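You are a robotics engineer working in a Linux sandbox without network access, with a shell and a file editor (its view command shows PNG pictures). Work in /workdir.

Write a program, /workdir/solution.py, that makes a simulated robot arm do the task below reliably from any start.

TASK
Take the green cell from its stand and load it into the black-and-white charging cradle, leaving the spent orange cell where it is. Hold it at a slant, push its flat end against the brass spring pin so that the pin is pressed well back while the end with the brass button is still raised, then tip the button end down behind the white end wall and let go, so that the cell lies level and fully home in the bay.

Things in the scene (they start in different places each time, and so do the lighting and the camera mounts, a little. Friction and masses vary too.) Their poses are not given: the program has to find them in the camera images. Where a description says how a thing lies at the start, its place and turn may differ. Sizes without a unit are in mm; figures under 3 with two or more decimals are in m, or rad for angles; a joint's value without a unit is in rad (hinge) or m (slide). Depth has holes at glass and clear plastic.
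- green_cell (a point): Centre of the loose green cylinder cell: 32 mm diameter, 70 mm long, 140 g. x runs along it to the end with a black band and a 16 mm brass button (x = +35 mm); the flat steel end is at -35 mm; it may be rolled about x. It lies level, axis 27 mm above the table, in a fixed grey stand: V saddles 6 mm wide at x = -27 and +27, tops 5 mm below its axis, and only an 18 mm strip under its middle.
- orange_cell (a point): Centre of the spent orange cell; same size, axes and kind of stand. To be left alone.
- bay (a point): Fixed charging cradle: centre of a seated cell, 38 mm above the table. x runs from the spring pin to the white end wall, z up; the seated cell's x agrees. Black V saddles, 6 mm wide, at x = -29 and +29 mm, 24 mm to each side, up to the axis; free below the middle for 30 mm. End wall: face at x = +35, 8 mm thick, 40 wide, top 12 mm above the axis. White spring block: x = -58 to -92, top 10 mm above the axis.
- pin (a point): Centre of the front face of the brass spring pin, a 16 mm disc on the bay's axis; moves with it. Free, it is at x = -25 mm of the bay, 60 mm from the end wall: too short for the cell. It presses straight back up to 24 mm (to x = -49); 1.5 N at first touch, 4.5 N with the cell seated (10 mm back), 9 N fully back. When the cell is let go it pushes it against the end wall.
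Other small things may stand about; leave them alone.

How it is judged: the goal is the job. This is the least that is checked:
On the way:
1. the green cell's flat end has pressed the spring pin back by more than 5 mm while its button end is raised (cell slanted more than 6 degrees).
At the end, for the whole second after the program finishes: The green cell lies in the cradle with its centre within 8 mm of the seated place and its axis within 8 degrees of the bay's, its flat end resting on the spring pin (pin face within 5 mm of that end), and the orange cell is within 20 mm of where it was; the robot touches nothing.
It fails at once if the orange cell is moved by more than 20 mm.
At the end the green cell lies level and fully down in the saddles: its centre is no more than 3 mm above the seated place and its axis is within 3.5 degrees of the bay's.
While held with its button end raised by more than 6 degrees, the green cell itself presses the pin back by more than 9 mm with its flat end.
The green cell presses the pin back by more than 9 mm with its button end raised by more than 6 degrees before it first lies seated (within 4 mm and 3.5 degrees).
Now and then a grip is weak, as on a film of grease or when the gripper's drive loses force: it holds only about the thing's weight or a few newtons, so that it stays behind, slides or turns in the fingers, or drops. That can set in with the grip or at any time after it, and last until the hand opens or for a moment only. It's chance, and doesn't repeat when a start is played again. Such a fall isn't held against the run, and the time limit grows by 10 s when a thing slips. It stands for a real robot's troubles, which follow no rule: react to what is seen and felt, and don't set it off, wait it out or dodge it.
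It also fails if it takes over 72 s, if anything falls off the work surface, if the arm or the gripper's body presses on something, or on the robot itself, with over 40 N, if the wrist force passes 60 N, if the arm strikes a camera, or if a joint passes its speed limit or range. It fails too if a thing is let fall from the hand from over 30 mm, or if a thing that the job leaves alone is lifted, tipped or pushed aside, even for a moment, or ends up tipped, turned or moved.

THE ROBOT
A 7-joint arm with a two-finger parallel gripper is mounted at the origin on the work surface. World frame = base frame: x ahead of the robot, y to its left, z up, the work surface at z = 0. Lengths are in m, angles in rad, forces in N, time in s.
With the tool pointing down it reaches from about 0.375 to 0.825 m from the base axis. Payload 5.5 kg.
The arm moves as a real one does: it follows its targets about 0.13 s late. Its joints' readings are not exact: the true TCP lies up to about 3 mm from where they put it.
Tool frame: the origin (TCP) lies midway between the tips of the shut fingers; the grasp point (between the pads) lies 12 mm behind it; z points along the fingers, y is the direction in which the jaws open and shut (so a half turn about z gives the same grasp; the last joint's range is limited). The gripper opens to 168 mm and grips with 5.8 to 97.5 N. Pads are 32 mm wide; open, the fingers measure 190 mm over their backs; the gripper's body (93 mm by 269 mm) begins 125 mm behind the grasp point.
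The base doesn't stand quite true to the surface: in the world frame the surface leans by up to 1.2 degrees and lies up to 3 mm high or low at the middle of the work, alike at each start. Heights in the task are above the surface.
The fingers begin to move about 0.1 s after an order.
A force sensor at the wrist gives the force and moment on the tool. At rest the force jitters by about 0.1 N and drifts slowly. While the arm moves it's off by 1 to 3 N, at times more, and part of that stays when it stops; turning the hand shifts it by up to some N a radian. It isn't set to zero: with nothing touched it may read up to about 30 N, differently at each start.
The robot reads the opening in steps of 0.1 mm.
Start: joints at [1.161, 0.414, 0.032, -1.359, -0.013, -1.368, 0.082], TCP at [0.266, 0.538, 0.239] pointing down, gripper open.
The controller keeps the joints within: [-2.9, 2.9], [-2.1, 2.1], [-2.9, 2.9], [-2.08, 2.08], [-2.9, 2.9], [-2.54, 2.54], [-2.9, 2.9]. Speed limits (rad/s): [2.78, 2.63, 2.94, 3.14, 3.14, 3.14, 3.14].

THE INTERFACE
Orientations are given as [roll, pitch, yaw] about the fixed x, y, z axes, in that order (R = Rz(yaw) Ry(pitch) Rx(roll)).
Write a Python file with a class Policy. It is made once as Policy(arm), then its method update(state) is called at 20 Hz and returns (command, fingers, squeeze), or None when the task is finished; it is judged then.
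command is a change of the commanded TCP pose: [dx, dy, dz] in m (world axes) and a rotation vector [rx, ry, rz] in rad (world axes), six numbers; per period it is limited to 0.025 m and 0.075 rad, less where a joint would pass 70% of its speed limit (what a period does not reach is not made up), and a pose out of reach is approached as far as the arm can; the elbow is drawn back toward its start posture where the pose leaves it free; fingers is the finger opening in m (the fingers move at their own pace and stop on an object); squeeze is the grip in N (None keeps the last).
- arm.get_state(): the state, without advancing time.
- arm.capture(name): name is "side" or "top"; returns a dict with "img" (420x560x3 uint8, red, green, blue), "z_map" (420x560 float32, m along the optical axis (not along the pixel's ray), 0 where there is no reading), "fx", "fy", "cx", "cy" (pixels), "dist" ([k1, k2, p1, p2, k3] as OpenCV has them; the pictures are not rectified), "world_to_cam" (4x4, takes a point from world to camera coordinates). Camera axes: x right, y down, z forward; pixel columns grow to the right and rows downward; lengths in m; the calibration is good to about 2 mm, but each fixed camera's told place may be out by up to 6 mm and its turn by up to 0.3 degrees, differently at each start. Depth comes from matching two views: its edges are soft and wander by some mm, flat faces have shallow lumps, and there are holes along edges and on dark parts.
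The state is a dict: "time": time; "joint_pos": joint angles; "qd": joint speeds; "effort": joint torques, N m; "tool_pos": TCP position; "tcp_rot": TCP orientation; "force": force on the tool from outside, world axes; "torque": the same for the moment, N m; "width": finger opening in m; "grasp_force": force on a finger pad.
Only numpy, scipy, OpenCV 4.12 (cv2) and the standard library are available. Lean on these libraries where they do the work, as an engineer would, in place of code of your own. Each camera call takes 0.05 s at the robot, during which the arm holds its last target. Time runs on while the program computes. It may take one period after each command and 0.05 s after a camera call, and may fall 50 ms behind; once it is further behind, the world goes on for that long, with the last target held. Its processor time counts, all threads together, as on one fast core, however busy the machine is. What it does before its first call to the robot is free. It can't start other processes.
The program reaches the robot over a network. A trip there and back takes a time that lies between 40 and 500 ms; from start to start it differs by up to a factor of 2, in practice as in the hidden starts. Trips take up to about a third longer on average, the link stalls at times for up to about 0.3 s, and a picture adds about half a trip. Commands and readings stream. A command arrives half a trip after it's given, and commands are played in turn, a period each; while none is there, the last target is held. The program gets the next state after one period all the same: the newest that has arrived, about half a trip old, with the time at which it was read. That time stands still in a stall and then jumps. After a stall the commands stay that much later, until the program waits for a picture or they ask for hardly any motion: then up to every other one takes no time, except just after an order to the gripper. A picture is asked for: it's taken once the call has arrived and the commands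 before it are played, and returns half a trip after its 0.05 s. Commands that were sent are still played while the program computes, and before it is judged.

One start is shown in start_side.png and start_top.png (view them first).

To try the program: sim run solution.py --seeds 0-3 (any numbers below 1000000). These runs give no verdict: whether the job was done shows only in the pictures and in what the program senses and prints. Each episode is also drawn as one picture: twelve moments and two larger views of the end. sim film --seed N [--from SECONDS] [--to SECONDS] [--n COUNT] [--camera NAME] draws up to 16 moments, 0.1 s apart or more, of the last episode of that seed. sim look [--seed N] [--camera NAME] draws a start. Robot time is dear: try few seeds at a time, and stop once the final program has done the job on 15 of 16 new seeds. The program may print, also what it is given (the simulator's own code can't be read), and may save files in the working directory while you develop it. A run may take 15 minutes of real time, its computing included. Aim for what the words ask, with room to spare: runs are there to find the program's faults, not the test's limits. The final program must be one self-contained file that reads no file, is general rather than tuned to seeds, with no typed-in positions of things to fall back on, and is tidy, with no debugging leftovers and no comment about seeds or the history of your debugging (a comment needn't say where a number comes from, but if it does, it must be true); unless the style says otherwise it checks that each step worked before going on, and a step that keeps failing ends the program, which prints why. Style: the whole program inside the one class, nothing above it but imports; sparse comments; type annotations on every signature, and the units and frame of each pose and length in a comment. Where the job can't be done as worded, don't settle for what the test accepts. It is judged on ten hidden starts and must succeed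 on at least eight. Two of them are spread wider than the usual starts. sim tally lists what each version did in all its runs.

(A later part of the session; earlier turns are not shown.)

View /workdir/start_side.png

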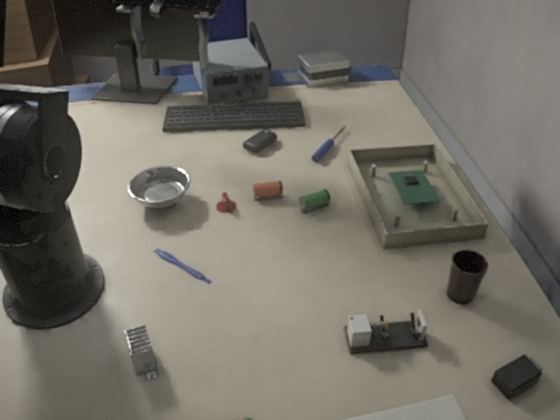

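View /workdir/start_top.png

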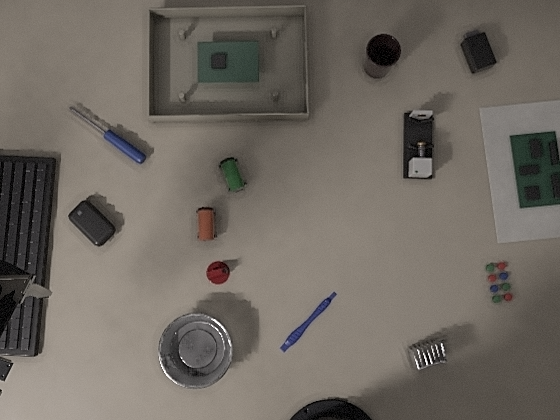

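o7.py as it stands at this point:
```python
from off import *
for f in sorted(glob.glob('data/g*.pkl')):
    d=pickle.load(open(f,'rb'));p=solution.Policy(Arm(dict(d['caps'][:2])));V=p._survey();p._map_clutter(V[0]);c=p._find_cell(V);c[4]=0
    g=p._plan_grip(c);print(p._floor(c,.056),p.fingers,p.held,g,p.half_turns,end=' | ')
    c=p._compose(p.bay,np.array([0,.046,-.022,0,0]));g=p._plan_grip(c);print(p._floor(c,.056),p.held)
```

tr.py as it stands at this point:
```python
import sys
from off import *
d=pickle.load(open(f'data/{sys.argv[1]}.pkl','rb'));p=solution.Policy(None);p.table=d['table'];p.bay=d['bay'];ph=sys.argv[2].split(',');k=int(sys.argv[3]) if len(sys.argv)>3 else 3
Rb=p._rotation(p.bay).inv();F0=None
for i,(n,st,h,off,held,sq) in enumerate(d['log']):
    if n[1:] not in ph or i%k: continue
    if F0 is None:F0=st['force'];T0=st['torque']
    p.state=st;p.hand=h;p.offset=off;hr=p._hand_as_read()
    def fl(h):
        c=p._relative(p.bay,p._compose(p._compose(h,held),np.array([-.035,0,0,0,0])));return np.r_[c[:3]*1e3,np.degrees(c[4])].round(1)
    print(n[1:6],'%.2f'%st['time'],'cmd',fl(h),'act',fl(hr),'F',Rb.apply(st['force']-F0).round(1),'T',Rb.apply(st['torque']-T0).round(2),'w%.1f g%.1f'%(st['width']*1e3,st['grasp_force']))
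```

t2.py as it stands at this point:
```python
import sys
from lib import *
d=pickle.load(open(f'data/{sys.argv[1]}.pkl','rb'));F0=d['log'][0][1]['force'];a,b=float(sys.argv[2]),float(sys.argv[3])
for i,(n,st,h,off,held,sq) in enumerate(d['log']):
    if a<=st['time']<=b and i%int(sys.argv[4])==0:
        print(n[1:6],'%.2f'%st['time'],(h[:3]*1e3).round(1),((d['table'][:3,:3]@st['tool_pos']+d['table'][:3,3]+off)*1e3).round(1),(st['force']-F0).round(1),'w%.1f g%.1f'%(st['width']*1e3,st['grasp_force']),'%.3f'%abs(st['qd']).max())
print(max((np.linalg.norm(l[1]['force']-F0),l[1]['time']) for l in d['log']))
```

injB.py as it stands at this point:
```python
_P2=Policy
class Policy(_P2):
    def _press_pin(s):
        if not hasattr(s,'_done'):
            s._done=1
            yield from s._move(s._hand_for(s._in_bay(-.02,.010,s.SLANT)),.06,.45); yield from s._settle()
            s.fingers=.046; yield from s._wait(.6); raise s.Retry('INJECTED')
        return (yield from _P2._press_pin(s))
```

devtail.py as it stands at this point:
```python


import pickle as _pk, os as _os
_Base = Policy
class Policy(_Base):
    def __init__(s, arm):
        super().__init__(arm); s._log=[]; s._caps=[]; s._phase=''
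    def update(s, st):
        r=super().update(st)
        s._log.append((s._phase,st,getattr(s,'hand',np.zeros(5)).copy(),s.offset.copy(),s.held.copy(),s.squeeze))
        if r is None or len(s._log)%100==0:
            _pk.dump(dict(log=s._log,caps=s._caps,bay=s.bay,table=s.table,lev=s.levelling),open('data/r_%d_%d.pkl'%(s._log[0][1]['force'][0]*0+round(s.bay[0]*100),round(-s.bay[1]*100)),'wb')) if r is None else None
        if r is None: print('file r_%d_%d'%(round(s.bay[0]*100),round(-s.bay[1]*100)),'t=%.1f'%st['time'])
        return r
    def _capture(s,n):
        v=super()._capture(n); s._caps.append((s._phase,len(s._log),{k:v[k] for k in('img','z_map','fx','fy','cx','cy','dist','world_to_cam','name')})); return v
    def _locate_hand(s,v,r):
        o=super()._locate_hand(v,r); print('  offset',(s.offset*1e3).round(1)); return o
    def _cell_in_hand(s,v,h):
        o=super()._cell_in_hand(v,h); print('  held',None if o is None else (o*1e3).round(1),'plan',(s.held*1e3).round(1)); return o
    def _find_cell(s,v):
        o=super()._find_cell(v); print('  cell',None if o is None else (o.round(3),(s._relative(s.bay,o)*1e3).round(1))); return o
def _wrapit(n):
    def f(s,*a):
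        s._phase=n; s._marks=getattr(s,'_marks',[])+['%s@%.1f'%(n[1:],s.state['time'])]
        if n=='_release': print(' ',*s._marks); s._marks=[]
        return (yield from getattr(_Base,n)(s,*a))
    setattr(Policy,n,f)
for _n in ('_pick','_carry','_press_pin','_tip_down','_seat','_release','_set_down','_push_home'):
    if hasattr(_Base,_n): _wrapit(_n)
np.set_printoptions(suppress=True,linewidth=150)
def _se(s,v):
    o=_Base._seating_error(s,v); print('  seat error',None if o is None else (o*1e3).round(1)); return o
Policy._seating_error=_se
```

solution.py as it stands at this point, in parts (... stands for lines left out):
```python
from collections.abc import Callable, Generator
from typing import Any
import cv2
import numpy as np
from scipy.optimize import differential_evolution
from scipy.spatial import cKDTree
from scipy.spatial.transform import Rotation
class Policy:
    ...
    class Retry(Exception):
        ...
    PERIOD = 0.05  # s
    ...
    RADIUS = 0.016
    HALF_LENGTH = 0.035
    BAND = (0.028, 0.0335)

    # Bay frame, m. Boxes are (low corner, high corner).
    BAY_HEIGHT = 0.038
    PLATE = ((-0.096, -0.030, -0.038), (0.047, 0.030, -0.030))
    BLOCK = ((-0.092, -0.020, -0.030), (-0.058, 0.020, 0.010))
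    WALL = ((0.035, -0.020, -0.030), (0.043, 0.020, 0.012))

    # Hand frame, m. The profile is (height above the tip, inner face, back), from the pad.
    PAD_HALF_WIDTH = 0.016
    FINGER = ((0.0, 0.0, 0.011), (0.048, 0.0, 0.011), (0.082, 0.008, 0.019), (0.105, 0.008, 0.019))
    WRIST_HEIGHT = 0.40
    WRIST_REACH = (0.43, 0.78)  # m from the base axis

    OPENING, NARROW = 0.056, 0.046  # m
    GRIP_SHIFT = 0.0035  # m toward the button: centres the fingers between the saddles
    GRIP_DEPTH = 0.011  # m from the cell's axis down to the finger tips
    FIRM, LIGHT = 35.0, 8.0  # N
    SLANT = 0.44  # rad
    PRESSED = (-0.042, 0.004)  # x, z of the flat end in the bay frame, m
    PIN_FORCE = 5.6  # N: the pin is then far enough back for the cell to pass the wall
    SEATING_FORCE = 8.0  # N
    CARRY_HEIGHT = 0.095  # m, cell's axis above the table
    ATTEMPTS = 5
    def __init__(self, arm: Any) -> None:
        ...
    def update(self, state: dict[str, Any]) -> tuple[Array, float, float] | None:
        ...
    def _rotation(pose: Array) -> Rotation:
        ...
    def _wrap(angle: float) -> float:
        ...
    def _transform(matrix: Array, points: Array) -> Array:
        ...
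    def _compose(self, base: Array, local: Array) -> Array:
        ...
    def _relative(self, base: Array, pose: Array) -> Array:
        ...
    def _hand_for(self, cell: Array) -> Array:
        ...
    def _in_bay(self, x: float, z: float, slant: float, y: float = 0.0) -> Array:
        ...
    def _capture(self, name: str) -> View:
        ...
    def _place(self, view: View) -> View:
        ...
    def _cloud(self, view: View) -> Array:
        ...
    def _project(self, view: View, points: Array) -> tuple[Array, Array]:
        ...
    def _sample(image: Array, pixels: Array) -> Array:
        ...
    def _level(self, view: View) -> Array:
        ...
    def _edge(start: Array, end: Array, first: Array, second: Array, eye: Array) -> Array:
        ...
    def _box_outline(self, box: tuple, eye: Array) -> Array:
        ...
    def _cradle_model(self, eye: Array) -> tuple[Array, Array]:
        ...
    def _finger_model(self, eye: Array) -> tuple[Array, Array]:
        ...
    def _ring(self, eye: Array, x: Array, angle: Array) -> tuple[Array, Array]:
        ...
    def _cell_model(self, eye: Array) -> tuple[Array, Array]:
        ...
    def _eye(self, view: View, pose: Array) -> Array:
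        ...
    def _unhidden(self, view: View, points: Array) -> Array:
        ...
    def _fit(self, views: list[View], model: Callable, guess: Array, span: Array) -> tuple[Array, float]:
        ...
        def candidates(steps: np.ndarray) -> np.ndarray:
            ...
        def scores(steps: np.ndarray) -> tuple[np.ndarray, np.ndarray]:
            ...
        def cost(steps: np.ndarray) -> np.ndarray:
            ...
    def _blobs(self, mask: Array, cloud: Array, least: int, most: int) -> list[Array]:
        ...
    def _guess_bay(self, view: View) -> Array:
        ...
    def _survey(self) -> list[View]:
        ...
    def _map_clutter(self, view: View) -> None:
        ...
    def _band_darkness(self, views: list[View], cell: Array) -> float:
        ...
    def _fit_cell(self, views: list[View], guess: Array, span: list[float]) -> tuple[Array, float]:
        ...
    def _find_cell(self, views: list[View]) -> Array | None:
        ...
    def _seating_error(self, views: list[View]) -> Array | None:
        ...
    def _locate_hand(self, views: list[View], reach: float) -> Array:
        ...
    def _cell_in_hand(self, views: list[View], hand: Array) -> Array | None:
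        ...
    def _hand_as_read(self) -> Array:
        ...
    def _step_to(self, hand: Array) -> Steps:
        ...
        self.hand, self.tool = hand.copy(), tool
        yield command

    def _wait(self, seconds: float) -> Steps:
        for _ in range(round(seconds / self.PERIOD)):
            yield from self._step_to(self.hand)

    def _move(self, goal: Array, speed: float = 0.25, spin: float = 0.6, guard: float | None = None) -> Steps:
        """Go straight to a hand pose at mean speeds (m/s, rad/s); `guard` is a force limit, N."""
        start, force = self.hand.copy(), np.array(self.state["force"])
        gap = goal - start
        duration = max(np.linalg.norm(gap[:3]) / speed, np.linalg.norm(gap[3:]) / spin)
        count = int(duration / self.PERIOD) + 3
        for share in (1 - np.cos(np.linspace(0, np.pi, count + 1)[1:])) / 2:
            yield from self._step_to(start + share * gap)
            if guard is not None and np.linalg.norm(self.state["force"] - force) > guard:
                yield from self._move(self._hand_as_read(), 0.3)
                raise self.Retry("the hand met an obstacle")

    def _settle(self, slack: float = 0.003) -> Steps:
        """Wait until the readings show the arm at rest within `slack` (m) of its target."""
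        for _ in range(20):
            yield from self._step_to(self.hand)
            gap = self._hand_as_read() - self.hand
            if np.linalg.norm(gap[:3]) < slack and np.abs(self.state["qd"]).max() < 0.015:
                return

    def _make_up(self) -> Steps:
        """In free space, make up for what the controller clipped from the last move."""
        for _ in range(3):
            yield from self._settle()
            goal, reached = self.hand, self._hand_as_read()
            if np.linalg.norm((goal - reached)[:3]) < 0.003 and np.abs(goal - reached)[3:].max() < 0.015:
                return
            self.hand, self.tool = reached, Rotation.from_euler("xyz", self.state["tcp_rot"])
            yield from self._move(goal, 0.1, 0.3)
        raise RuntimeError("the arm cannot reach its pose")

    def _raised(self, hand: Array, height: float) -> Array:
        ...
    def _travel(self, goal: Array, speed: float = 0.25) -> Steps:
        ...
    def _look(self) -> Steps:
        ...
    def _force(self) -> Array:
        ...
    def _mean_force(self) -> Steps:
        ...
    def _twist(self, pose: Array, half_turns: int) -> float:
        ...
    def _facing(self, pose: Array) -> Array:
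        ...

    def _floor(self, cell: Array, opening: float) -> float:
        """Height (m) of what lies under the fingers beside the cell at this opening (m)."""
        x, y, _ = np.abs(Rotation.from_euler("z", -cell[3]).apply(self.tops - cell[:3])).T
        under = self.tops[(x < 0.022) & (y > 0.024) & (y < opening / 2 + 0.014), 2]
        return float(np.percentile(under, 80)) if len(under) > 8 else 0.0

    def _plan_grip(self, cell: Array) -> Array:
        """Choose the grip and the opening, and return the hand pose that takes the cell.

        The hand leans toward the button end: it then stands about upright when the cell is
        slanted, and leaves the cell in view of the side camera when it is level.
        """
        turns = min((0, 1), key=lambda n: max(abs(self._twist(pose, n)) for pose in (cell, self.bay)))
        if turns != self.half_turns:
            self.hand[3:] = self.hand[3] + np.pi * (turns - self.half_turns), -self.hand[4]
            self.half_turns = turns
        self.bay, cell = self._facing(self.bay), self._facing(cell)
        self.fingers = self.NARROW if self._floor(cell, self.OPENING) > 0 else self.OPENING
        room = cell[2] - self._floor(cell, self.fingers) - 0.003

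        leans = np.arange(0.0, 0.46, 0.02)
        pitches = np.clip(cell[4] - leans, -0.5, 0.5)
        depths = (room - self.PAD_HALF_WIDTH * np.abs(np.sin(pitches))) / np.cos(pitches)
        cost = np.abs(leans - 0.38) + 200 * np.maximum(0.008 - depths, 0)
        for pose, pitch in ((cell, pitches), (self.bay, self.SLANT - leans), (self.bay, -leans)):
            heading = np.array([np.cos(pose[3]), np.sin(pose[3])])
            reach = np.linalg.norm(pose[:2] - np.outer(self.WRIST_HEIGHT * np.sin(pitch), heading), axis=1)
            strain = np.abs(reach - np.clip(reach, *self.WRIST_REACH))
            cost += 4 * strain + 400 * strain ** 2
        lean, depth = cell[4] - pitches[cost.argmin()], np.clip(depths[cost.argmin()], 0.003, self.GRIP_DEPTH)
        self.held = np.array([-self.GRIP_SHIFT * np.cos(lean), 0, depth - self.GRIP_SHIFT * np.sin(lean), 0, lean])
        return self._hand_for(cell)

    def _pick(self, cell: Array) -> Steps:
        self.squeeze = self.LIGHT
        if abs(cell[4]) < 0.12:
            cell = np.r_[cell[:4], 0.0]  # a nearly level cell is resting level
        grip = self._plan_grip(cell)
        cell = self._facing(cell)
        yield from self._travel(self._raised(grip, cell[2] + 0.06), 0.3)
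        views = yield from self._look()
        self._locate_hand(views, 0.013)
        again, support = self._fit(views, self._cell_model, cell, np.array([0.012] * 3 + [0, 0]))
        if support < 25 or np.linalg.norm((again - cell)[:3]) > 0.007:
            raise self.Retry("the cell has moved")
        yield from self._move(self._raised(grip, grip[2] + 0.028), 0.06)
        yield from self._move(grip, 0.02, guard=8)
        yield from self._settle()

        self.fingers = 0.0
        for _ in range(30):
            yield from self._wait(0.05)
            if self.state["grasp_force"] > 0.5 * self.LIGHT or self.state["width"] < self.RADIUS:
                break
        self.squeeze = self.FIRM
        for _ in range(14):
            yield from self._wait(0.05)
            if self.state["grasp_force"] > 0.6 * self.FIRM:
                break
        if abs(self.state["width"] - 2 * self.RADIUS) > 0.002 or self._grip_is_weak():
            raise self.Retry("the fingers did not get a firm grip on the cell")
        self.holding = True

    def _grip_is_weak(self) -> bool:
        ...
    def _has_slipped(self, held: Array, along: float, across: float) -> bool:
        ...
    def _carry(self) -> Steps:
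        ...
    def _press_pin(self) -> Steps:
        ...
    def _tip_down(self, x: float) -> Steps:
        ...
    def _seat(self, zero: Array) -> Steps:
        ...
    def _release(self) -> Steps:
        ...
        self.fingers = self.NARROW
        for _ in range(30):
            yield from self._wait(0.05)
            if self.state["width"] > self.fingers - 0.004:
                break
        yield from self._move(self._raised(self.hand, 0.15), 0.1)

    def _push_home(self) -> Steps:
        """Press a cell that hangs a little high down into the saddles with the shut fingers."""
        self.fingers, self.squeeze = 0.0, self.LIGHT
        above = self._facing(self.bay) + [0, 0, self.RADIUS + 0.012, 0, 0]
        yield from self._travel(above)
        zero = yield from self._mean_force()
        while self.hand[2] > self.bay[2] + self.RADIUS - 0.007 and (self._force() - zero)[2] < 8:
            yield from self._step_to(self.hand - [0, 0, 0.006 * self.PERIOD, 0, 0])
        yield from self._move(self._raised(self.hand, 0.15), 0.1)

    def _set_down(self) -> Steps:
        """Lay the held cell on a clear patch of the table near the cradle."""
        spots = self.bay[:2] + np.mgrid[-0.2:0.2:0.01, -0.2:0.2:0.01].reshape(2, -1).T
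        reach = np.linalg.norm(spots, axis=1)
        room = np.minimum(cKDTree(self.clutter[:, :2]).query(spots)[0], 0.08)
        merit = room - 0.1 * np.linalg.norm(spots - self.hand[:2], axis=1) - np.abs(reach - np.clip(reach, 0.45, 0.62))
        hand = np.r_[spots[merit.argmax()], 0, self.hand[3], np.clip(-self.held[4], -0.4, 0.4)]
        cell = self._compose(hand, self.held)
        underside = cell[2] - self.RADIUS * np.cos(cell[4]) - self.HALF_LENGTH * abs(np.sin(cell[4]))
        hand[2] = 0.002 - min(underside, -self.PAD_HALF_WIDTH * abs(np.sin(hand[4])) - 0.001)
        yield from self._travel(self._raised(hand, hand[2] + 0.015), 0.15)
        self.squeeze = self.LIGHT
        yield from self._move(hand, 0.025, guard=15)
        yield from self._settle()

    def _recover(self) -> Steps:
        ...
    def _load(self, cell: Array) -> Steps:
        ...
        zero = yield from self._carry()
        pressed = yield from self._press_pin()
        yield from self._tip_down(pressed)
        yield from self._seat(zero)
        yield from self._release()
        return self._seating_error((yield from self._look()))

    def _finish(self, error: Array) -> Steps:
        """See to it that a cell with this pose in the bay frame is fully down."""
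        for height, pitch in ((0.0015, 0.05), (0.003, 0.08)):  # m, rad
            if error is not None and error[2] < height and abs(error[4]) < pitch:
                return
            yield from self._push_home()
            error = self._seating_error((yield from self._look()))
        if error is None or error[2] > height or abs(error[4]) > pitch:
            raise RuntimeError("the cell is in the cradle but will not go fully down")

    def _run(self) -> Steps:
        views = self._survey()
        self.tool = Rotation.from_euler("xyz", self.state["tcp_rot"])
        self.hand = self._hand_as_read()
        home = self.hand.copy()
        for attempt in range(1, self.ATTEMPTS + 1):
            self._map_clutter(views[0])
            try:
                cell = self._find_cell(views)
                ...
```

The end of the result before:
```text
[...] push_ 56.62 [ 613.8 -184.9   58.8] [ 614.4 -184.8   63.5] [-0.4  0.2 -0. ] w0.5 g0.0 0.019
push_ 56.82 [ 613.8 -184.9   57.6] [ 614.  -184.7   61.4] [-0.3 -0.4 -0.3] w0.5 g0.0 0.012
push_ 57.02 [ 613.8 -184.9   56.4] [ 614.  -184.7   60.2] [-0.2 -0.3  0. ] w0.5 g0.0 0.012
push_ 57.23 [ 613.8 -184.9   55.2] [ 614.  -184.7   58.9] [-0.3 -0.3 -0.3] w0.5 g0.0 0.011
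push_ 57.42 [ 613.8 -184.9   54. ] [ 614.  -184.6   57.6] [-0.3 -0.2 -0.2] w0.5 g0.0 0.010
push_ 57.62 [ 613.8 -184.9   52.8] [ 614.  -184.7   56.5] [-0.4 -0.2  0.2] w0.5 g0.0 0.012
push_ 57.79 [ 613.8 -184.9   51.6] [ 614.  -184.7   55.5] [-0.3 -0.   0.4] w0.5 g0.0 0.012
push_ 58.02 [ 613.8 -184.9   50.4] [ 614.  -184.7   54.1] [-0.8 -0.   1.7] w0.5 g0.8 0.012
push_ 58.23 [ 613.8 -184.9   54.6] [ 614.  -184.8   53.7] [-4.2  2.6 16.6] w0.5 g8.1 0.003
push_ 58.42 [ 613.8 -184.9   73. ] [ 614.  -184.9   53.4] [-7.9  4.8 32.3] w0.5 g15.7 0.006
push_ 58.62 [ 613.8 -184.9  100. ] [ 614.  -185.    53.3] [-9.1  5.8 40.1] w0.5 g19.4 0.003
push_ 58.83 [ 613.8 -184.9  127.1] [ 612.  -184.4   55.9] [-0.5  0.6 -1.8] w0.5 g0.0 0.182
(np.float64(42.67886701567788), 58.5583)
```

```bash
cd /workdir; python3 - <<'E'
s=open('solution.py').read()
def rep(a,b):
    global s
    assert a in s,a
    s=s.replace(a,b)
def sub(start,end,new):
    global s
    a=s.index(start);b=s.index(end,a) if end else len(s)
    s=s[:a]+new+s[b:]
rep('''
    # Hand frame, m.''','''    SADDLES = (((-0.032, -0.024, -0.030), (-0.026, 0.024, 0.0)), ((0.026, -0.024, -0.030), (0.032, 0.024, 0.0)))

    # Hand frame, m.''')
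sub("    def _plan_grip","    def _pick",'''    def _clearance(self, hands: Array, floor: float) -> Array:
        """Least gap (m) from the fingers at each hand pose to the cradle or a floor of this height (m)."""
        half = self.PAD_HALF_WIDTH
        profile = [(x, 0) for x in np.linspace(-half, half, 7)]
        profile += [(x, z) for x in (-half, half) for z in (0.006, 0.012, 0.018, 0.024)]
        sweep = np.linspace(self.RADIUS, self.fingers / 2 + self.FINGER[0][2], 4)
        points = np.array([(x, y, z) for x, z in profile for y in (*sweep, *-sweep)])
        points = points @ self._rotation(hands).as_matrix().transpose(0, 2, 1) + hands[:, None, :3]
        gaps = [points[..., 2] - floor]
        points = (points - self.bay[:3]) @ self._rotation(self.bay).as_matrix()
        for low, high in (self.PLATE, self.BLOCK, self.WALL, *self.SADDLES):
            gaps.append(np.maximum(low - points, points - high).max(axis=-1))
        return np.min(gaps, axis=(0, 2))

    def _plan_grip(self, cell: Array) -> Array:
        """Choose the grip and the opening, and return the hand pose that takes the cell.

        The hand leans toward the button end: it then stands about upright when the cell is
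        slanted, and leaves the cell in view of the side camera when it is level.
        """
        turns = min((0, 1), key=lambda n: max(abs(self._twist(pose, n)) for pose in (cell, self.bay)))
        if turns != self.half_turns:
            self.hand[3:] = self.hand[3] + np.pi * (turns - self.half_turns), -self.hand[4]
            self.half_turns = turns
        self.bay, cell = self._facing(self.bay), self._facing(cell)
        self.fingers = self.NARROW if self._floor(cell, self.OPENING) > 0 else self.OPENING

        options = np.meshgrid(np.arange(-0.5, 0.51, 0.02), np.linspace(0.003, self.GRIP_DEPTH, 9), [0, self.GRIP_SHIFT])
        pitch, depth, shift = (option.ravel() for option in options)
        lean, nil = cell[4] - pitch, np.zeros_like(pitch)
        held = np.c_[-shift * np.cos(lean), nil, depth - shift * np.sin(lean), nil, lean]
        hands = cell - np.c_[nil, nil, nil, nil, lean]
        hands[:, :3] -= self._rotation(hands).apply(held[:, :3])

        cost = np.abs(lean - self.LEAN) + 50 * (self.GRIP_DEPTH - depth) + 60 * (self.GRIP_SHIFT - shift)
        cost += 500 * np.maximum(0.004 - self._clearance(hands, self._floor(cell, self.fingers)), 0)
        for pose, tilt in ((cell, pitch), (self.bay, self.SLANT - lean), (self.bay, -lean)):
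            heading = np.array([np.cos(pose[3]), np.sin(pose[3])])
            reach = np.linalg.norm(pose[:2] - np.outer(self.WRIST_HEIGHT * np.sin(tilt), heading), axis=1)
            strain = np.abs(reach - np.clip(reach, *self.WRIST_REACH))
            cost += 4 * strain + 100 * strain ** 2
        cost += 20 * np.maximum(np.abs(lean) - 0.6, 0)
        self.held = held[cost.argmin()]
        return hands[cost.argmin()]

''')
rep("    FIRM, LIGHT","    LEAN = 0.38  # rad, of the hand toward the button\n    FIRM, LIGHT")
sub("    def _settle","    def _make_up",'''    def _settle(self, slack: float = 0.003) -> Steps:
        """Wait until the readings show the hand at rest within `slack` (m) of its target."""
        for _ in range(24):
            before = self.state
            yield from self._step_to(self.hand)
            moved = np.linalg.norm(np.subtract(self.state["tool_pos"], before["tool_pos"]))
            resting = moved < 0.005 * (self.state["time"] - before["time"])
            if resting and np.linalg.norm((self._hand_as_read() - self.hand)[:3]) < slack:
                return

''')
rep("spin: float = 0.6","spin: float = 0.75")
rep('''        yield from self._move(grip, 0.02, guard=8)
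''','''        yield from self._move(grip, 0.025, guard=8)
''')
rep('''            raise self.Retry("the fingers did not get a firm grip on the cell")''','''            width, force = self.state["width"], self.state["grasp_force"]
            raise self.Retry(f"no firm grip on the cell ({width * 1000:.1f} mm, {force:.0f} N)")''')
sub("    def _push_home","    def _set_down",'''    def _push_home(self, error: Array) -> Steps:
        """Press a cell that hangs at this pose in the bay frame down with the shut fingers."""
        self.fingers, self.squeeze = 0.0, self.LIGHT
        top = self.RADIUS + max(error[2], 0) + self.PAD_HALF_WIDTH * abs(error[4])
        yield from self._travel(self._facing(self.bay) + [0, 0, top + 0.015, 0, 0])
        yield from self._move(self.hand - [0, 0, 0.011, 0, 0], 0.02)
        zero = yield from self._mean_force()
        while self.hand[2] > self.bay[2] + self.RADIUS - 0.006 and (self._force() - zero)[2] < 7:
            yield from self._step_to(self.hand - [0, 0, 0.002 * self.PERIOD, 0, 0])
        yield from self._move(self._raised(self.hand, 0.15), 0.12)

''')
sub("    def _finish","    def _run",'''    def _finish(self, error: Array) -> Steps:
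        """See to it that a cell at this pose in the bay frame is fully down."""
        if error[2] < 0.001 and abs(error[4]) < 0.05:
            return
        for _ in range(2):
            yield from self._push_home(error)
            error = self._seating_error((yield from self._look()))
            if error is None:
                break
            if error[2] < 0.002 and abs(error[4]) < 0.06:
                return
        raise RuntimeError("the cell went into the cradle but is not seen fully down")

''')
open('solution.py','w').write(s)
E
cat >> o7.py <<'E'
    c=p._compose(p.bay,np.array([.0128,0.001,.007,0,1.02]));g=p._plan_grip(c);print('   steep',p.held,g[4],p._clearance(g[None],0),p.fingers,end=' ')
    c=p._compose(p.bay,np.array([0,.12,-.022,0,0]));g=p._plan_grip(c);print('table',p.held,p._clearance(g[None],0))
E
python3 o7.py
sed -i 's/s.fingers=.046; yield/s.holding=False; s.fingers=.046; yield/' injB.py; sed -i 's/e\[2\]=.004/e[2]=.0012/' injA.py
sed -i "s/if r is None or len(s._log)%100==0:/if r is None or st['time']>71.5:/; s/,'wb')) if r is None else None/,'wb'))/" devtail.py
cat solution.py devtail.py injB.py > devB.py; cat >> devB.py <<'E'
    def _finish(s,e):
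        e=e.copy();e[2]=.0012
        return (yield from _P2._finish(s,e))
E
sim run devB.py --seeds 5
```

```text
0.0 0.056 [-0.0033  0.      0.0097  0.      0.38  ] [ 0.5556  0.2063  0.0163 -0.3233 -0.38  ] 0 | 0.008844838477671146 [-0.0035  0.      0.003   0.     -0.    ]
   steep [-0.003   0.      0.0033  0.      0.52  ] 0.5000000000000009 [0.0039] 0.046 table [-0.0033  0.      0.0058  0.      0.34  ] [0.0041]
0.0 0.056 [-0.0033  0.      0.0097  0.      0.38  ] [ 0.5293  0.3539  0.0151 -0.0895 -0.38  ] 0 | 0.007192894443869591 [-0.0035  0.      0.0028  0.      0.06  ]
   steep [-0.0029  0.      0.002   0.      0.6   ] 0.4200000000000008 [0.0041] 0.046 table [-0.0033  0.      0.0058  0.      0.34  ] [0.0041]
0.0 0.056 [-0.0033  0.      0.0097  0.      0.38  ] [ 0.5018  0.3812  0.0175  0.2576 -0.38  ] 0 | 0.010423434153199197 [-0.0035  0.      0.003   0.     -0.    ]
   steep [-0.0029  0.      0.002   0.      0.6   ] 0.4200000000000008 [0.0041] 0.046 table [-0.0033  0.      0.0058  0.      0.34  ] [0.0041]
0.0 0.056 [-0.0033  0.      0.0098  0.      0.36  ] [ 0.4609  0.2858  0.0162 -0.4255 -0.36  ] 0 | 0.008481044322252274 [-0.0035  0.      0.0029  0.      0.02  ]
   steep [-0.003   0.      0.0033  0.      0.52  ] 0.5000000000000009 [0.0039] 0.046 table [-0.0033  0.      0.0058  0.      0.34  ] [0.0041]
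0.0 0.056 [-0.0033  0.      0.0097  0.      0.38  ] [ 0.411   0.1594  0.0158 -0.4508 -0.38  ] 0 | 0.008173991926014423 [-0.0035  0.      0.0026  0.      0.12  ]
   steep [-0.0029  0.      0.002   0.      0.6   ] 0.4200000000000008 [0.0041] 0.046 table [-0.0033  0.      0.0058  0.      0.34  ] [0.0041]
0.0 0.056 [-0.0034  0.      0.0101  0.      0.26  ] [ 0.5288  0.2038  0.0161 -0.3373 -0.26  ] 0 | 0.008759594522416592 [-0.0035  0.      0.003   0.     -0.    ]
   steep [-0.003   0.      0.0033  0.      0.52  ] 0.5000000000000009 [0.0039] 0.046 table [-0.0034  0.      0.0083  0.      0.2   ] [0.004]
seed 5: ran (59.4 s, 0.92 s of it while the program computed)
  peaks (forces smoothed over 0.04 s; joint_speed as a share of its limit): {'wrist_N': 18.45, 'joint_speed': 0.69}
  printed:
      cell (array([0.412, 0.159, 0.026, 5.832, 0.003]), array([-101. ,  212.4,  -12. , -300.2,    2.8]))
      offset [ 0.8  0.5 -1.9]
      offset [ 1.4  0.4 -2.4]
      held [ -2.7   0.   12.    0.  380. ] plan [ -3.3   0.    9.7   0.  380. ]
    Attempt 1: INJECTED.
      pick@0.0 carry@9.2 release@15.1
      seat error None
      cell (array([ 0.491, -0.068,  0.045,  6.099,  0.982]), array([ 12.1,  -0.6,   6.7, -33.9, 981.7]))
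      offset [0.8 0.5 0.2]
      offset [ 1.3 -0.9 -0.4]
      held [ -2.5  -0.    1.2   0.  601.7] plan [ -2.9   0.    1.    0.  601.7]
      held [ -1.8  -0.    0.8   0.  601.7] plan [ -2.5   0.    1.2   0.  601.7]
      pick@21.3 carry@29.1 press_pin@33.5 tip_down@37.6 seat@40.8 release@46.8
      seat error [ -0.9   0.8  -2.1  -7.7 -29.5]
      seat error [ -0.2   0.8  -2.1  -1.9 -49.3]
    Done: the cell lies seated in the cradle.
    file r_48_7 t=57.7
seed 5 drawn, picture: /workdir/pics/film_16_5.png
1 run
```

View /workdir/pics/film_16_5.png

```bash
cd /workdir; python3 tr.py r_48_7 press_pin,tip_down,seat 5 | tail -52; python3 t2.py r_48_7 50 57 6
```

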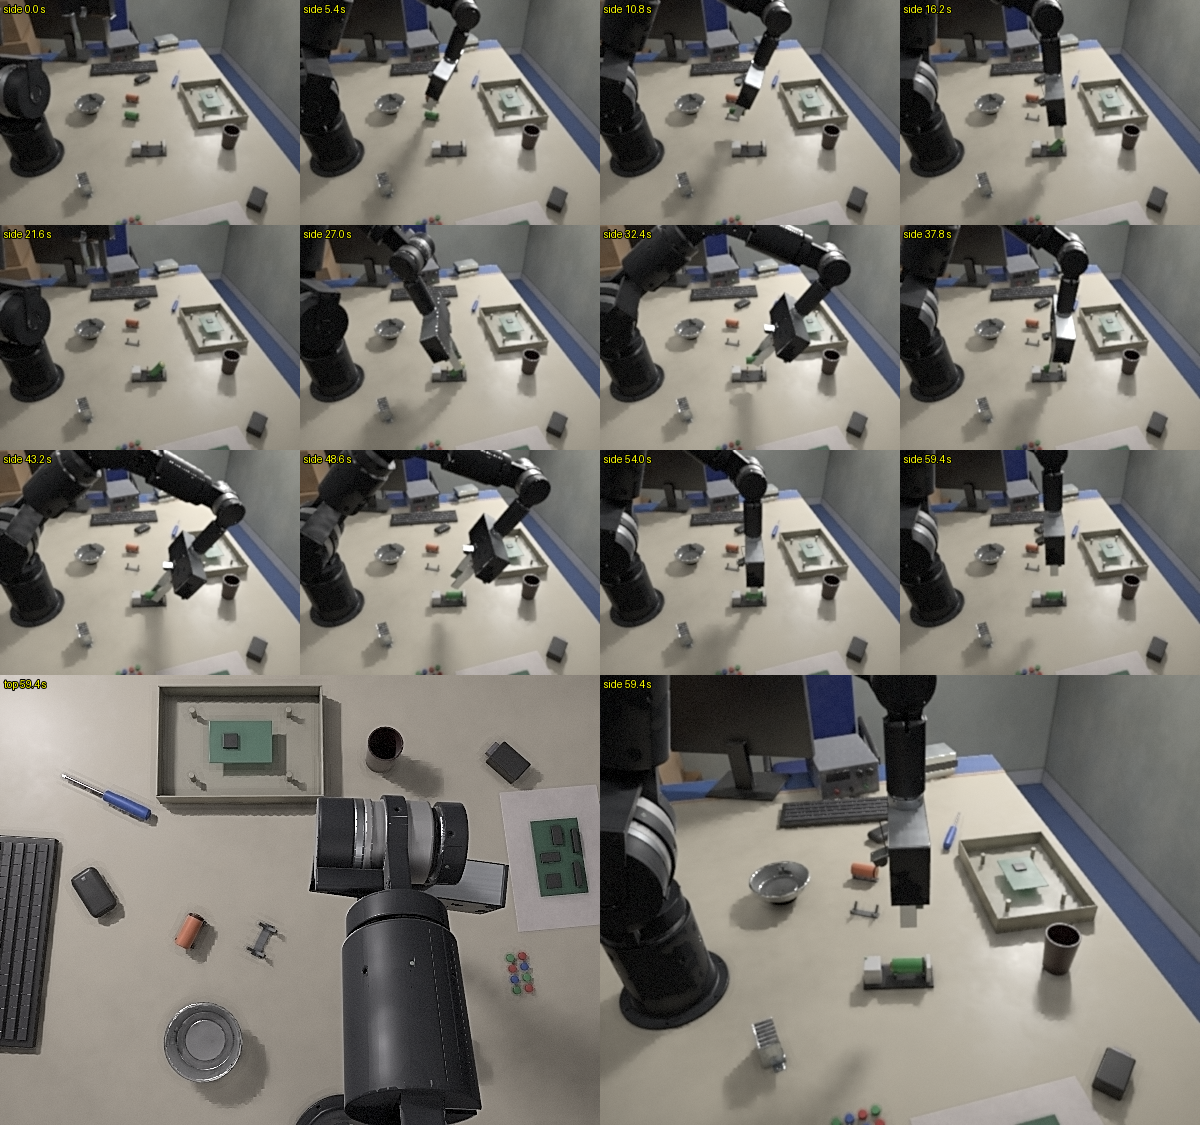

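```text
press 33.68 cmd [-32.4  -1.1  51.2   3.1] act [-34.9  -1.1  55.9  -0.1] F [0. 0. 0.] T [0. 0. 0.] w31.4 g34.9
press 33.90 cmd [-28.3  -0.7  38.4  10.8] act [-34.3   0.2  55.5   0.1] F [0.4 0.6 0.4] T [ 0.05  0.02 -0.04] w31.4 g34.9
press 34.12 cmd [-23.   -0.3  24.2  19.4] act [-33.   -1.8  49.8   2.9] F [ 0.6  0.3 -0.8] T [-0.1  -0.07 -0.02] w31.4 g34.9
press 34.44 cmd [-19.4  -0.   15.7  24.7] act [-28.8  -0.2  37.7   9.6] F [-0.4  0.2 -1.2] T [-0.07  0.31 -0.07] w31.4 g34.9
press 34.69 cmd [-19.   -0.   14.8  25.2] act [-24.4  -1.   26.6  18.3] F [0.1 0.5 1.1] T [-0.15  0.71 -0.17] w31.4 g34.9
press 34.92 cmd [-19.   -0.   14.8  25.2] act [-21.4   0.3  18.5  23.7] F [-0.3  0.3  0.2] T [-0.19  0.92 -0.24] w31.4 g34.9
press 35.20 cmd [-19.   -0.   14.8  25.2] act [-19.    0.8  15.7  25.3] F [-0.2  0.9 -0. ] T [-0.19  0.92 -0.25] w31.4 g34.9
press 35.42 cmd [-19.   -0.   14.8  25.2] act [-19.8   1.5  14.2  25.1] F [-0.2  0.7  0.4] T [-0.19  0.96 -0.26] w31.4 g34.9
press 35.63 cmd [-19.4  -0.   14.6  25.2] act [-19.5   0.9  15.   25.2] F [-0.3  0.6  0.6] T [-0.2   0.96 -0.25] w31.4 g34.9
press 35.94 cmd [-23.9   0.   12.5  25.2] act [-19.6   1.   15.   25.2] F [-0.4  0.7  0.6] T [-0.18  0.96 -0.24] w31.4 g34.9
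press 36.20 cmd [-31.3   0.    9.   25.2] act [-19.7   1.   14.8  25.2] F [0.1 0.7 0.6] T [-0.18  0.94 -0.25] w31.4 g34.9
press 36.42 cmd [-38.3   0.    5.7  25.2] act [-23.4   1.   13.2  25.2] F [0.4 0.5 0.4] T [-0.19  0.93 -0.26] w31.4 g34.9
press 36.62 cmd [-41.9   0.    4.1  25.2] act [-28.8   1.   10.6  25.2] F [1.  0.6 2.2] T [-0.17  0.55 -0.26] w31.4 g34.9
press 36.94 cmd [-42.    0.    4.   25.2] act [-37.4   1.    6.5  25.3] F [4.6 0.4 3.8] T [-0.18 -0.13 -0.23] w31.4 g34.9
press 37.17 cmd [-42.    0.    4.   25.2] act [-41.1   1.1   4.6  25.3] F [5.7 0.9 4.8] T [-0.16 -0.43 -0.25] w31.4 g34.9
press 37.44 cmd [-42.    0.    4.   25.2] act [-41.5   1.    4.3  25.3] F [5.7 0.6 4.8] T [-0.15 -0.46 -0.23] w31.4 g34.9
tip_d 37.68 cmd [-42.   0.   4.  25.] act [-41.5   1.    4.3  25.3] F [5.8 1.  4.8] T [-0.06 -0.45 -0.28] w31.4 g34.9
tip_d 37.93 cmd [-42.    0.    4.   22.9] act [-41.5   1.    4.3  25.3] F [5.9 0.7 4.7] T [-0.18 -0.47 -0.23] w31.4 g34.9
tip_d 38.17 cmd [-41.9   0.    4.   18.9] act [-41.5   1.    4.3  25.3] F [5.6 0.8 4.7] T [-0.15 -0.44 -0.24] w31.4 g34.9
tip_d 38.40 cmd [-41.6  -0.    4.   13.7] act [-41.2   1.    4.9  25. ] F [5.3 0.2 1.5] T [-0.22 -0.6  -0.2 ] w31.4 g34.9
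tip_d 38.69 cmd [-40.8  -0.    4.    8.3] act [-40.7   1.2   5.4  21.7] F [5.2 0.6 3.3] T [-0.06 -0.52 -0.22] w31.4 g34.9
tip_d 38.90 cmd [-39.5  -0.    4.    3.7] act [-40.5   1.2   5.2  17.9] F [5.4 1.2 3.5] T [-0.05 -0.54 -0.18] w31.4 g34.9
tip_d 39.17 cmd [-38.4  -0.    4.    0.8] act [-39.9   1.    4.7  12. ] F [5.  0.6 3. ] T [-0.03 -0.69 -0.11] w31.4 g34.9
tip_d 39.45 cmd [-38.  -0.   4.   0.] act [-39.    1.1   4.    6.3] F [ 4.8 -0.3  2.1] T [-0.01 -0.78 -0.07] w31.4 g34.9
seat 40.82 cmd [-38.    0.    3.8   0. ] act [-38.5   1.    4.4  -0. ] F [5.  0.9 1.4] T [ 0.17 -1.02 -0.12] w31.4 g34.9
seat 41.08 cmd [-38.    0.1   3.    0. ] act [-38.5   1.    4.4  -0. ] F [4.9 1.  1.4] T [ 0.16 -1.03 -0.12] w31.4 g34.9
seat 41.33 cmd [-38.    0.2   2.2   0. ] act [-38.2   0.9   4.2   0. ] F [5.  0.4 1.8] T [ 0.02 -0.94 -0.02] w31.8 g8.0
seat 41.53 cmd [-38.    0.1   1.3   0. ] act [-37.8   1.    3.9   0. ] F [5.  0.1 1.4] T [-0.06 -0.97  0.06] w31.8 g8.0
seat 41.82 cmd [-38.    0.1   0.5   0. ] act [-38.8   1.    3.4  -0.1] F [5.2 0.5 1.5] T [ 0.02 -1.03 -0.01] w31.8 g8.0
seat 42.04 cmd [-38.    0.2  -0.3   0. ] act [-39.2   1.    3.   -0.2] F [5.2 0.7 1. ] T [ 0.07 -1.09 -0.05] w31.8 g8.0
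seat 42.26 cmd [-38.    0.2  -1.2   0. ] act [-39.2   1.    2.3  -0.2] F [5.  0.5 1.1] T [ 0.02 -1.05 -0.01] w31.8 g8.0
seat 42.57 cmd [-38.    0.   -1.8   0. ] act [-39.2   0.7   1.7  -0.2] F [ 4.8 -0.6  4.1] T [-0.23 -0.65  0.13] w31.8 g8.0
seat 42.82 cmd [-38.   -0.3  -2.2   0. ] act [-39.2   0.4   1.2  -0.2] F [ 4.6 -1.4  5.9] T [-0.43 -0.35  0.23] w31.8 g8.0
seat 43.02 cmd [-38.   -0.7  -2.3   0. ] act [-39.3   0.2   0.8  -0.2] F [ 5.1 -1.7  7.8] T [-0.51 -0.12  0.25] w31.8 g8.0
seat 43.33 cmd [-38.  -1.  -2.   0.] act [-39.4  -0.1   0.6  -0.2] F [ 6.  -0.3 14.1] T [-0.21  0.65  0.05] w31.8 g8.0
seat 43.58 cmd [-38.   -0.9  -1.    0. ] act [-39.4  -0.1   0.4  -0.2] F [ 7.   1.9 17.9] T [ 0.24  1.   -0.22] w31.8 g8.0
seat 43.83 cmd [-38.   -0.6  -0.    0. ] act [-39.4  -0.1   0.3  -0.3] F [ 7.   2.8 17.4] T [ 0.47  0.98 -0.35] w31.8 g8.0
seat 44.06 cmd [-38.   -0.3   1.    0. ] act [-39.4  -0.1   0.2  -0.3] F [ 6.2  1.8 18.5] T [ 0.26  1.3  -0.22] w31.8 g8.0
seat 44.33 cmd [-38.   -0.3   2.    0. ] act [-39.5  -0.1   0.1  -0.3] F [ 5.1 -0.5 18.9] T [-0.25  1.63  0.1 ] w31.8 g8.0
seat 44.53 cmd [-38.   -0.7   3.    0. ] act [-39.4  -0.1   0.1  -0.3] F [ 3.4 -1.9 17. ] T [-0.61  1.74  0.33] w31.8 g8.0
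seat 44.82 cmd [-38.   -1.3   2.9   0. ] act [-39.3  -0.    0.2  -0.2] F [ 3.9 -2.9  3.5] T [-0.75 -0.35  0.49] w31.8 g8.0
seat 45.04 cmd [-38.   -1.5   1.9   0. ] act [-38.6   0.5   1.   -0.1] F [ 4.6  0.3 -0.9] T [-0.05 -1.29  0.06] w31.8 g8.0
seat 45.30 cmd [-38.   -1.3   0.9   0. ] act [-38.6   0.    1.5  -0.1] F [ 4.9  1.4 -0.2] T [ 0.2  -1.16 -0.16] w31.8 g8.0
seat 45.58 cmd [-38.   -1.1   0.    0. ] act [-38.9  -0.1   1.4  -0.1] F [4.9 1.6 0.6] T [ 0.22 -1.05 -0.18] w31.8 g8.0
seat 45.83 cmd [-38.   -0.9  -0.9   0. ] act [-39.1  -0.1   1.3  -0.2] F [5.  1.1 1. ] T [ 0.16 -1.02 -0.12] w31.8 g8.0
seat 46.07 cmd [-38.   -0.8  -1.7   0. ] act [-39.3  -0.2   1.2  -0.2] F [5.  0.8 1.4] T [ 0.06 -0.98 -0.02] w31.8 g8.0
seat 46.32 cmd [-38.   -0.8  -2.5   0. ] act [-39.6  -0.1   1.2  -0.2] F [5.2 0.3 1.5] T [-0.02 -1.    0.02] w31.8 g8.0
seat 46.57 cmd [-38.   -0.8  -3.4   0. ] act [-39.2  -0.    0.7  -0.1] F [5.3 0.3 1.2] T [-0.03 -1.    0.03] w31.8 g8.0
push_ 50.19 [479.  -66.1 121.2] [479.4 -64.3 147.5] [ 1.1 -0.4 -0.7] w27.4 g0.0 0.475
push_ 50.50 [479.5 -66.  109.2] [479.1 -65.4 133. ] [ 0.3 -0.4 -0.7] w0.5 g0.0 1.307
push_ 50.82 [479.5 -66.   86.5] [478.4 -64.9 117.5] [ 0.4 -0.1  0.5] w0.5 g0.0 0.954
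push_ 51.10 [479.5 -66.   70.7] [480.9 -64.3 110.5] [-0.2 -0.2  1.3] w0.5 g0.0 0.214
push_ 51.39 [479.5 -66.   70.7] [477.8 -65.   74.7] [ 0.3  0.2 -1.9] w0.5 g0.0 0.180
push_ 51.70 [479.5 -66.   69.3] [477.7 -64.7  69.2] [ 0.5 -0.2  0.1] w0.5 g0.0 0.023
push_ 51.99 [479.5 -66.   62. ] [477.4 -64.7  69.8] [0.1 0.  0.2] w0.5 g0.0 0.020
push_ 52.28 [479.5 -66.   59.7] [481.  -64.8  69.8] [ 0.3 -0.5  0.1] w0.5 g0.0 0.056
push_ 52.62 [479.5 -66.   59.3] [480.  -64.9  60.7] [-0.3 -0.5 -0.9] w0.5 g0.0 0.023
push_ 52.91 [479.5 -66.   58.7] [479.3 -64.8  60. ] [ 0.3 -0.3  0.4] w0.5 g0.0 0.013
push_ 53.17 [479.5 -66.   58.1] [478.8 -64.8  59.1] [ 0.4 -0.4 -0.1] w0.5 g0.0 0.014
push_ 53.52 [479.5 -66.   57.5] [478.5 -64.8  58.3] [ 0.5 -0.5  0.4] w0.5 g0.0 0.012
push_ 53.81 [479.5 -66.   56.9] [478.2 -64.8  57.7] [ 0.6 -0.2  0.7] w0.5 g0.0 0.011
push_ 54.00 [479.5 -66.   56.3] [478.1 -64.8  57.2] [ 0.4 -0.5  0.6] w0.5 g0.0 0.009
push_ 54.41 [479.5 -66.   55.7] [479.  -64.8  56.9] [ 0.3 -0.3  0.8] w0.5 g0.0 0.004
push_ 54.72 [479.5 -66.   55.1] [479.1 -64.9  56.6] [ 0.  -0.4  0.4] w0.5 g0.0 0.011
push_ 55.01 [479.5 -66.   54.5] [479.1 -64.8  56. ] [ 0.5 -0.1  0.4] w0.5 g0.0 0.006
push_ 55.31 [479.5 -66.   53.9] [479.1 -64.8  55.4] [ 0.5 -0.5  0.1] w0.5 g0.0 0.006
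push_ 55.61 [479.5 -66.   53.3] [479.1 -64.8  54.4] [ 0.5 -0.5  0.2] w0.5 g0.0 0.009
push_ 55.90 [479.5 -66.   55.5] [479.1 -64.9  54. ] [-0.7  0.3  9. ] w0.5 g4.3 0.004
push_ 56.22 [479.5 -66.   89.5] [479.2 -64.9  53.8] [-3.5  1.  18.7] w0.5 g9.2 0.005
push_ 56.50 [479.5 -66.  134.3] [478.6 -64.4  61.2] [-0.4  0.1 -1.2] w0.5 g0.0 0.269
push_ 56.82 [479.5 -66.  150. ] [480.8 -63.7 109.5] [ 0.6 -0.6  1. ] w0.5 g0.0 0.356
(np.float64(19.00255611121731), 56.2167)
```

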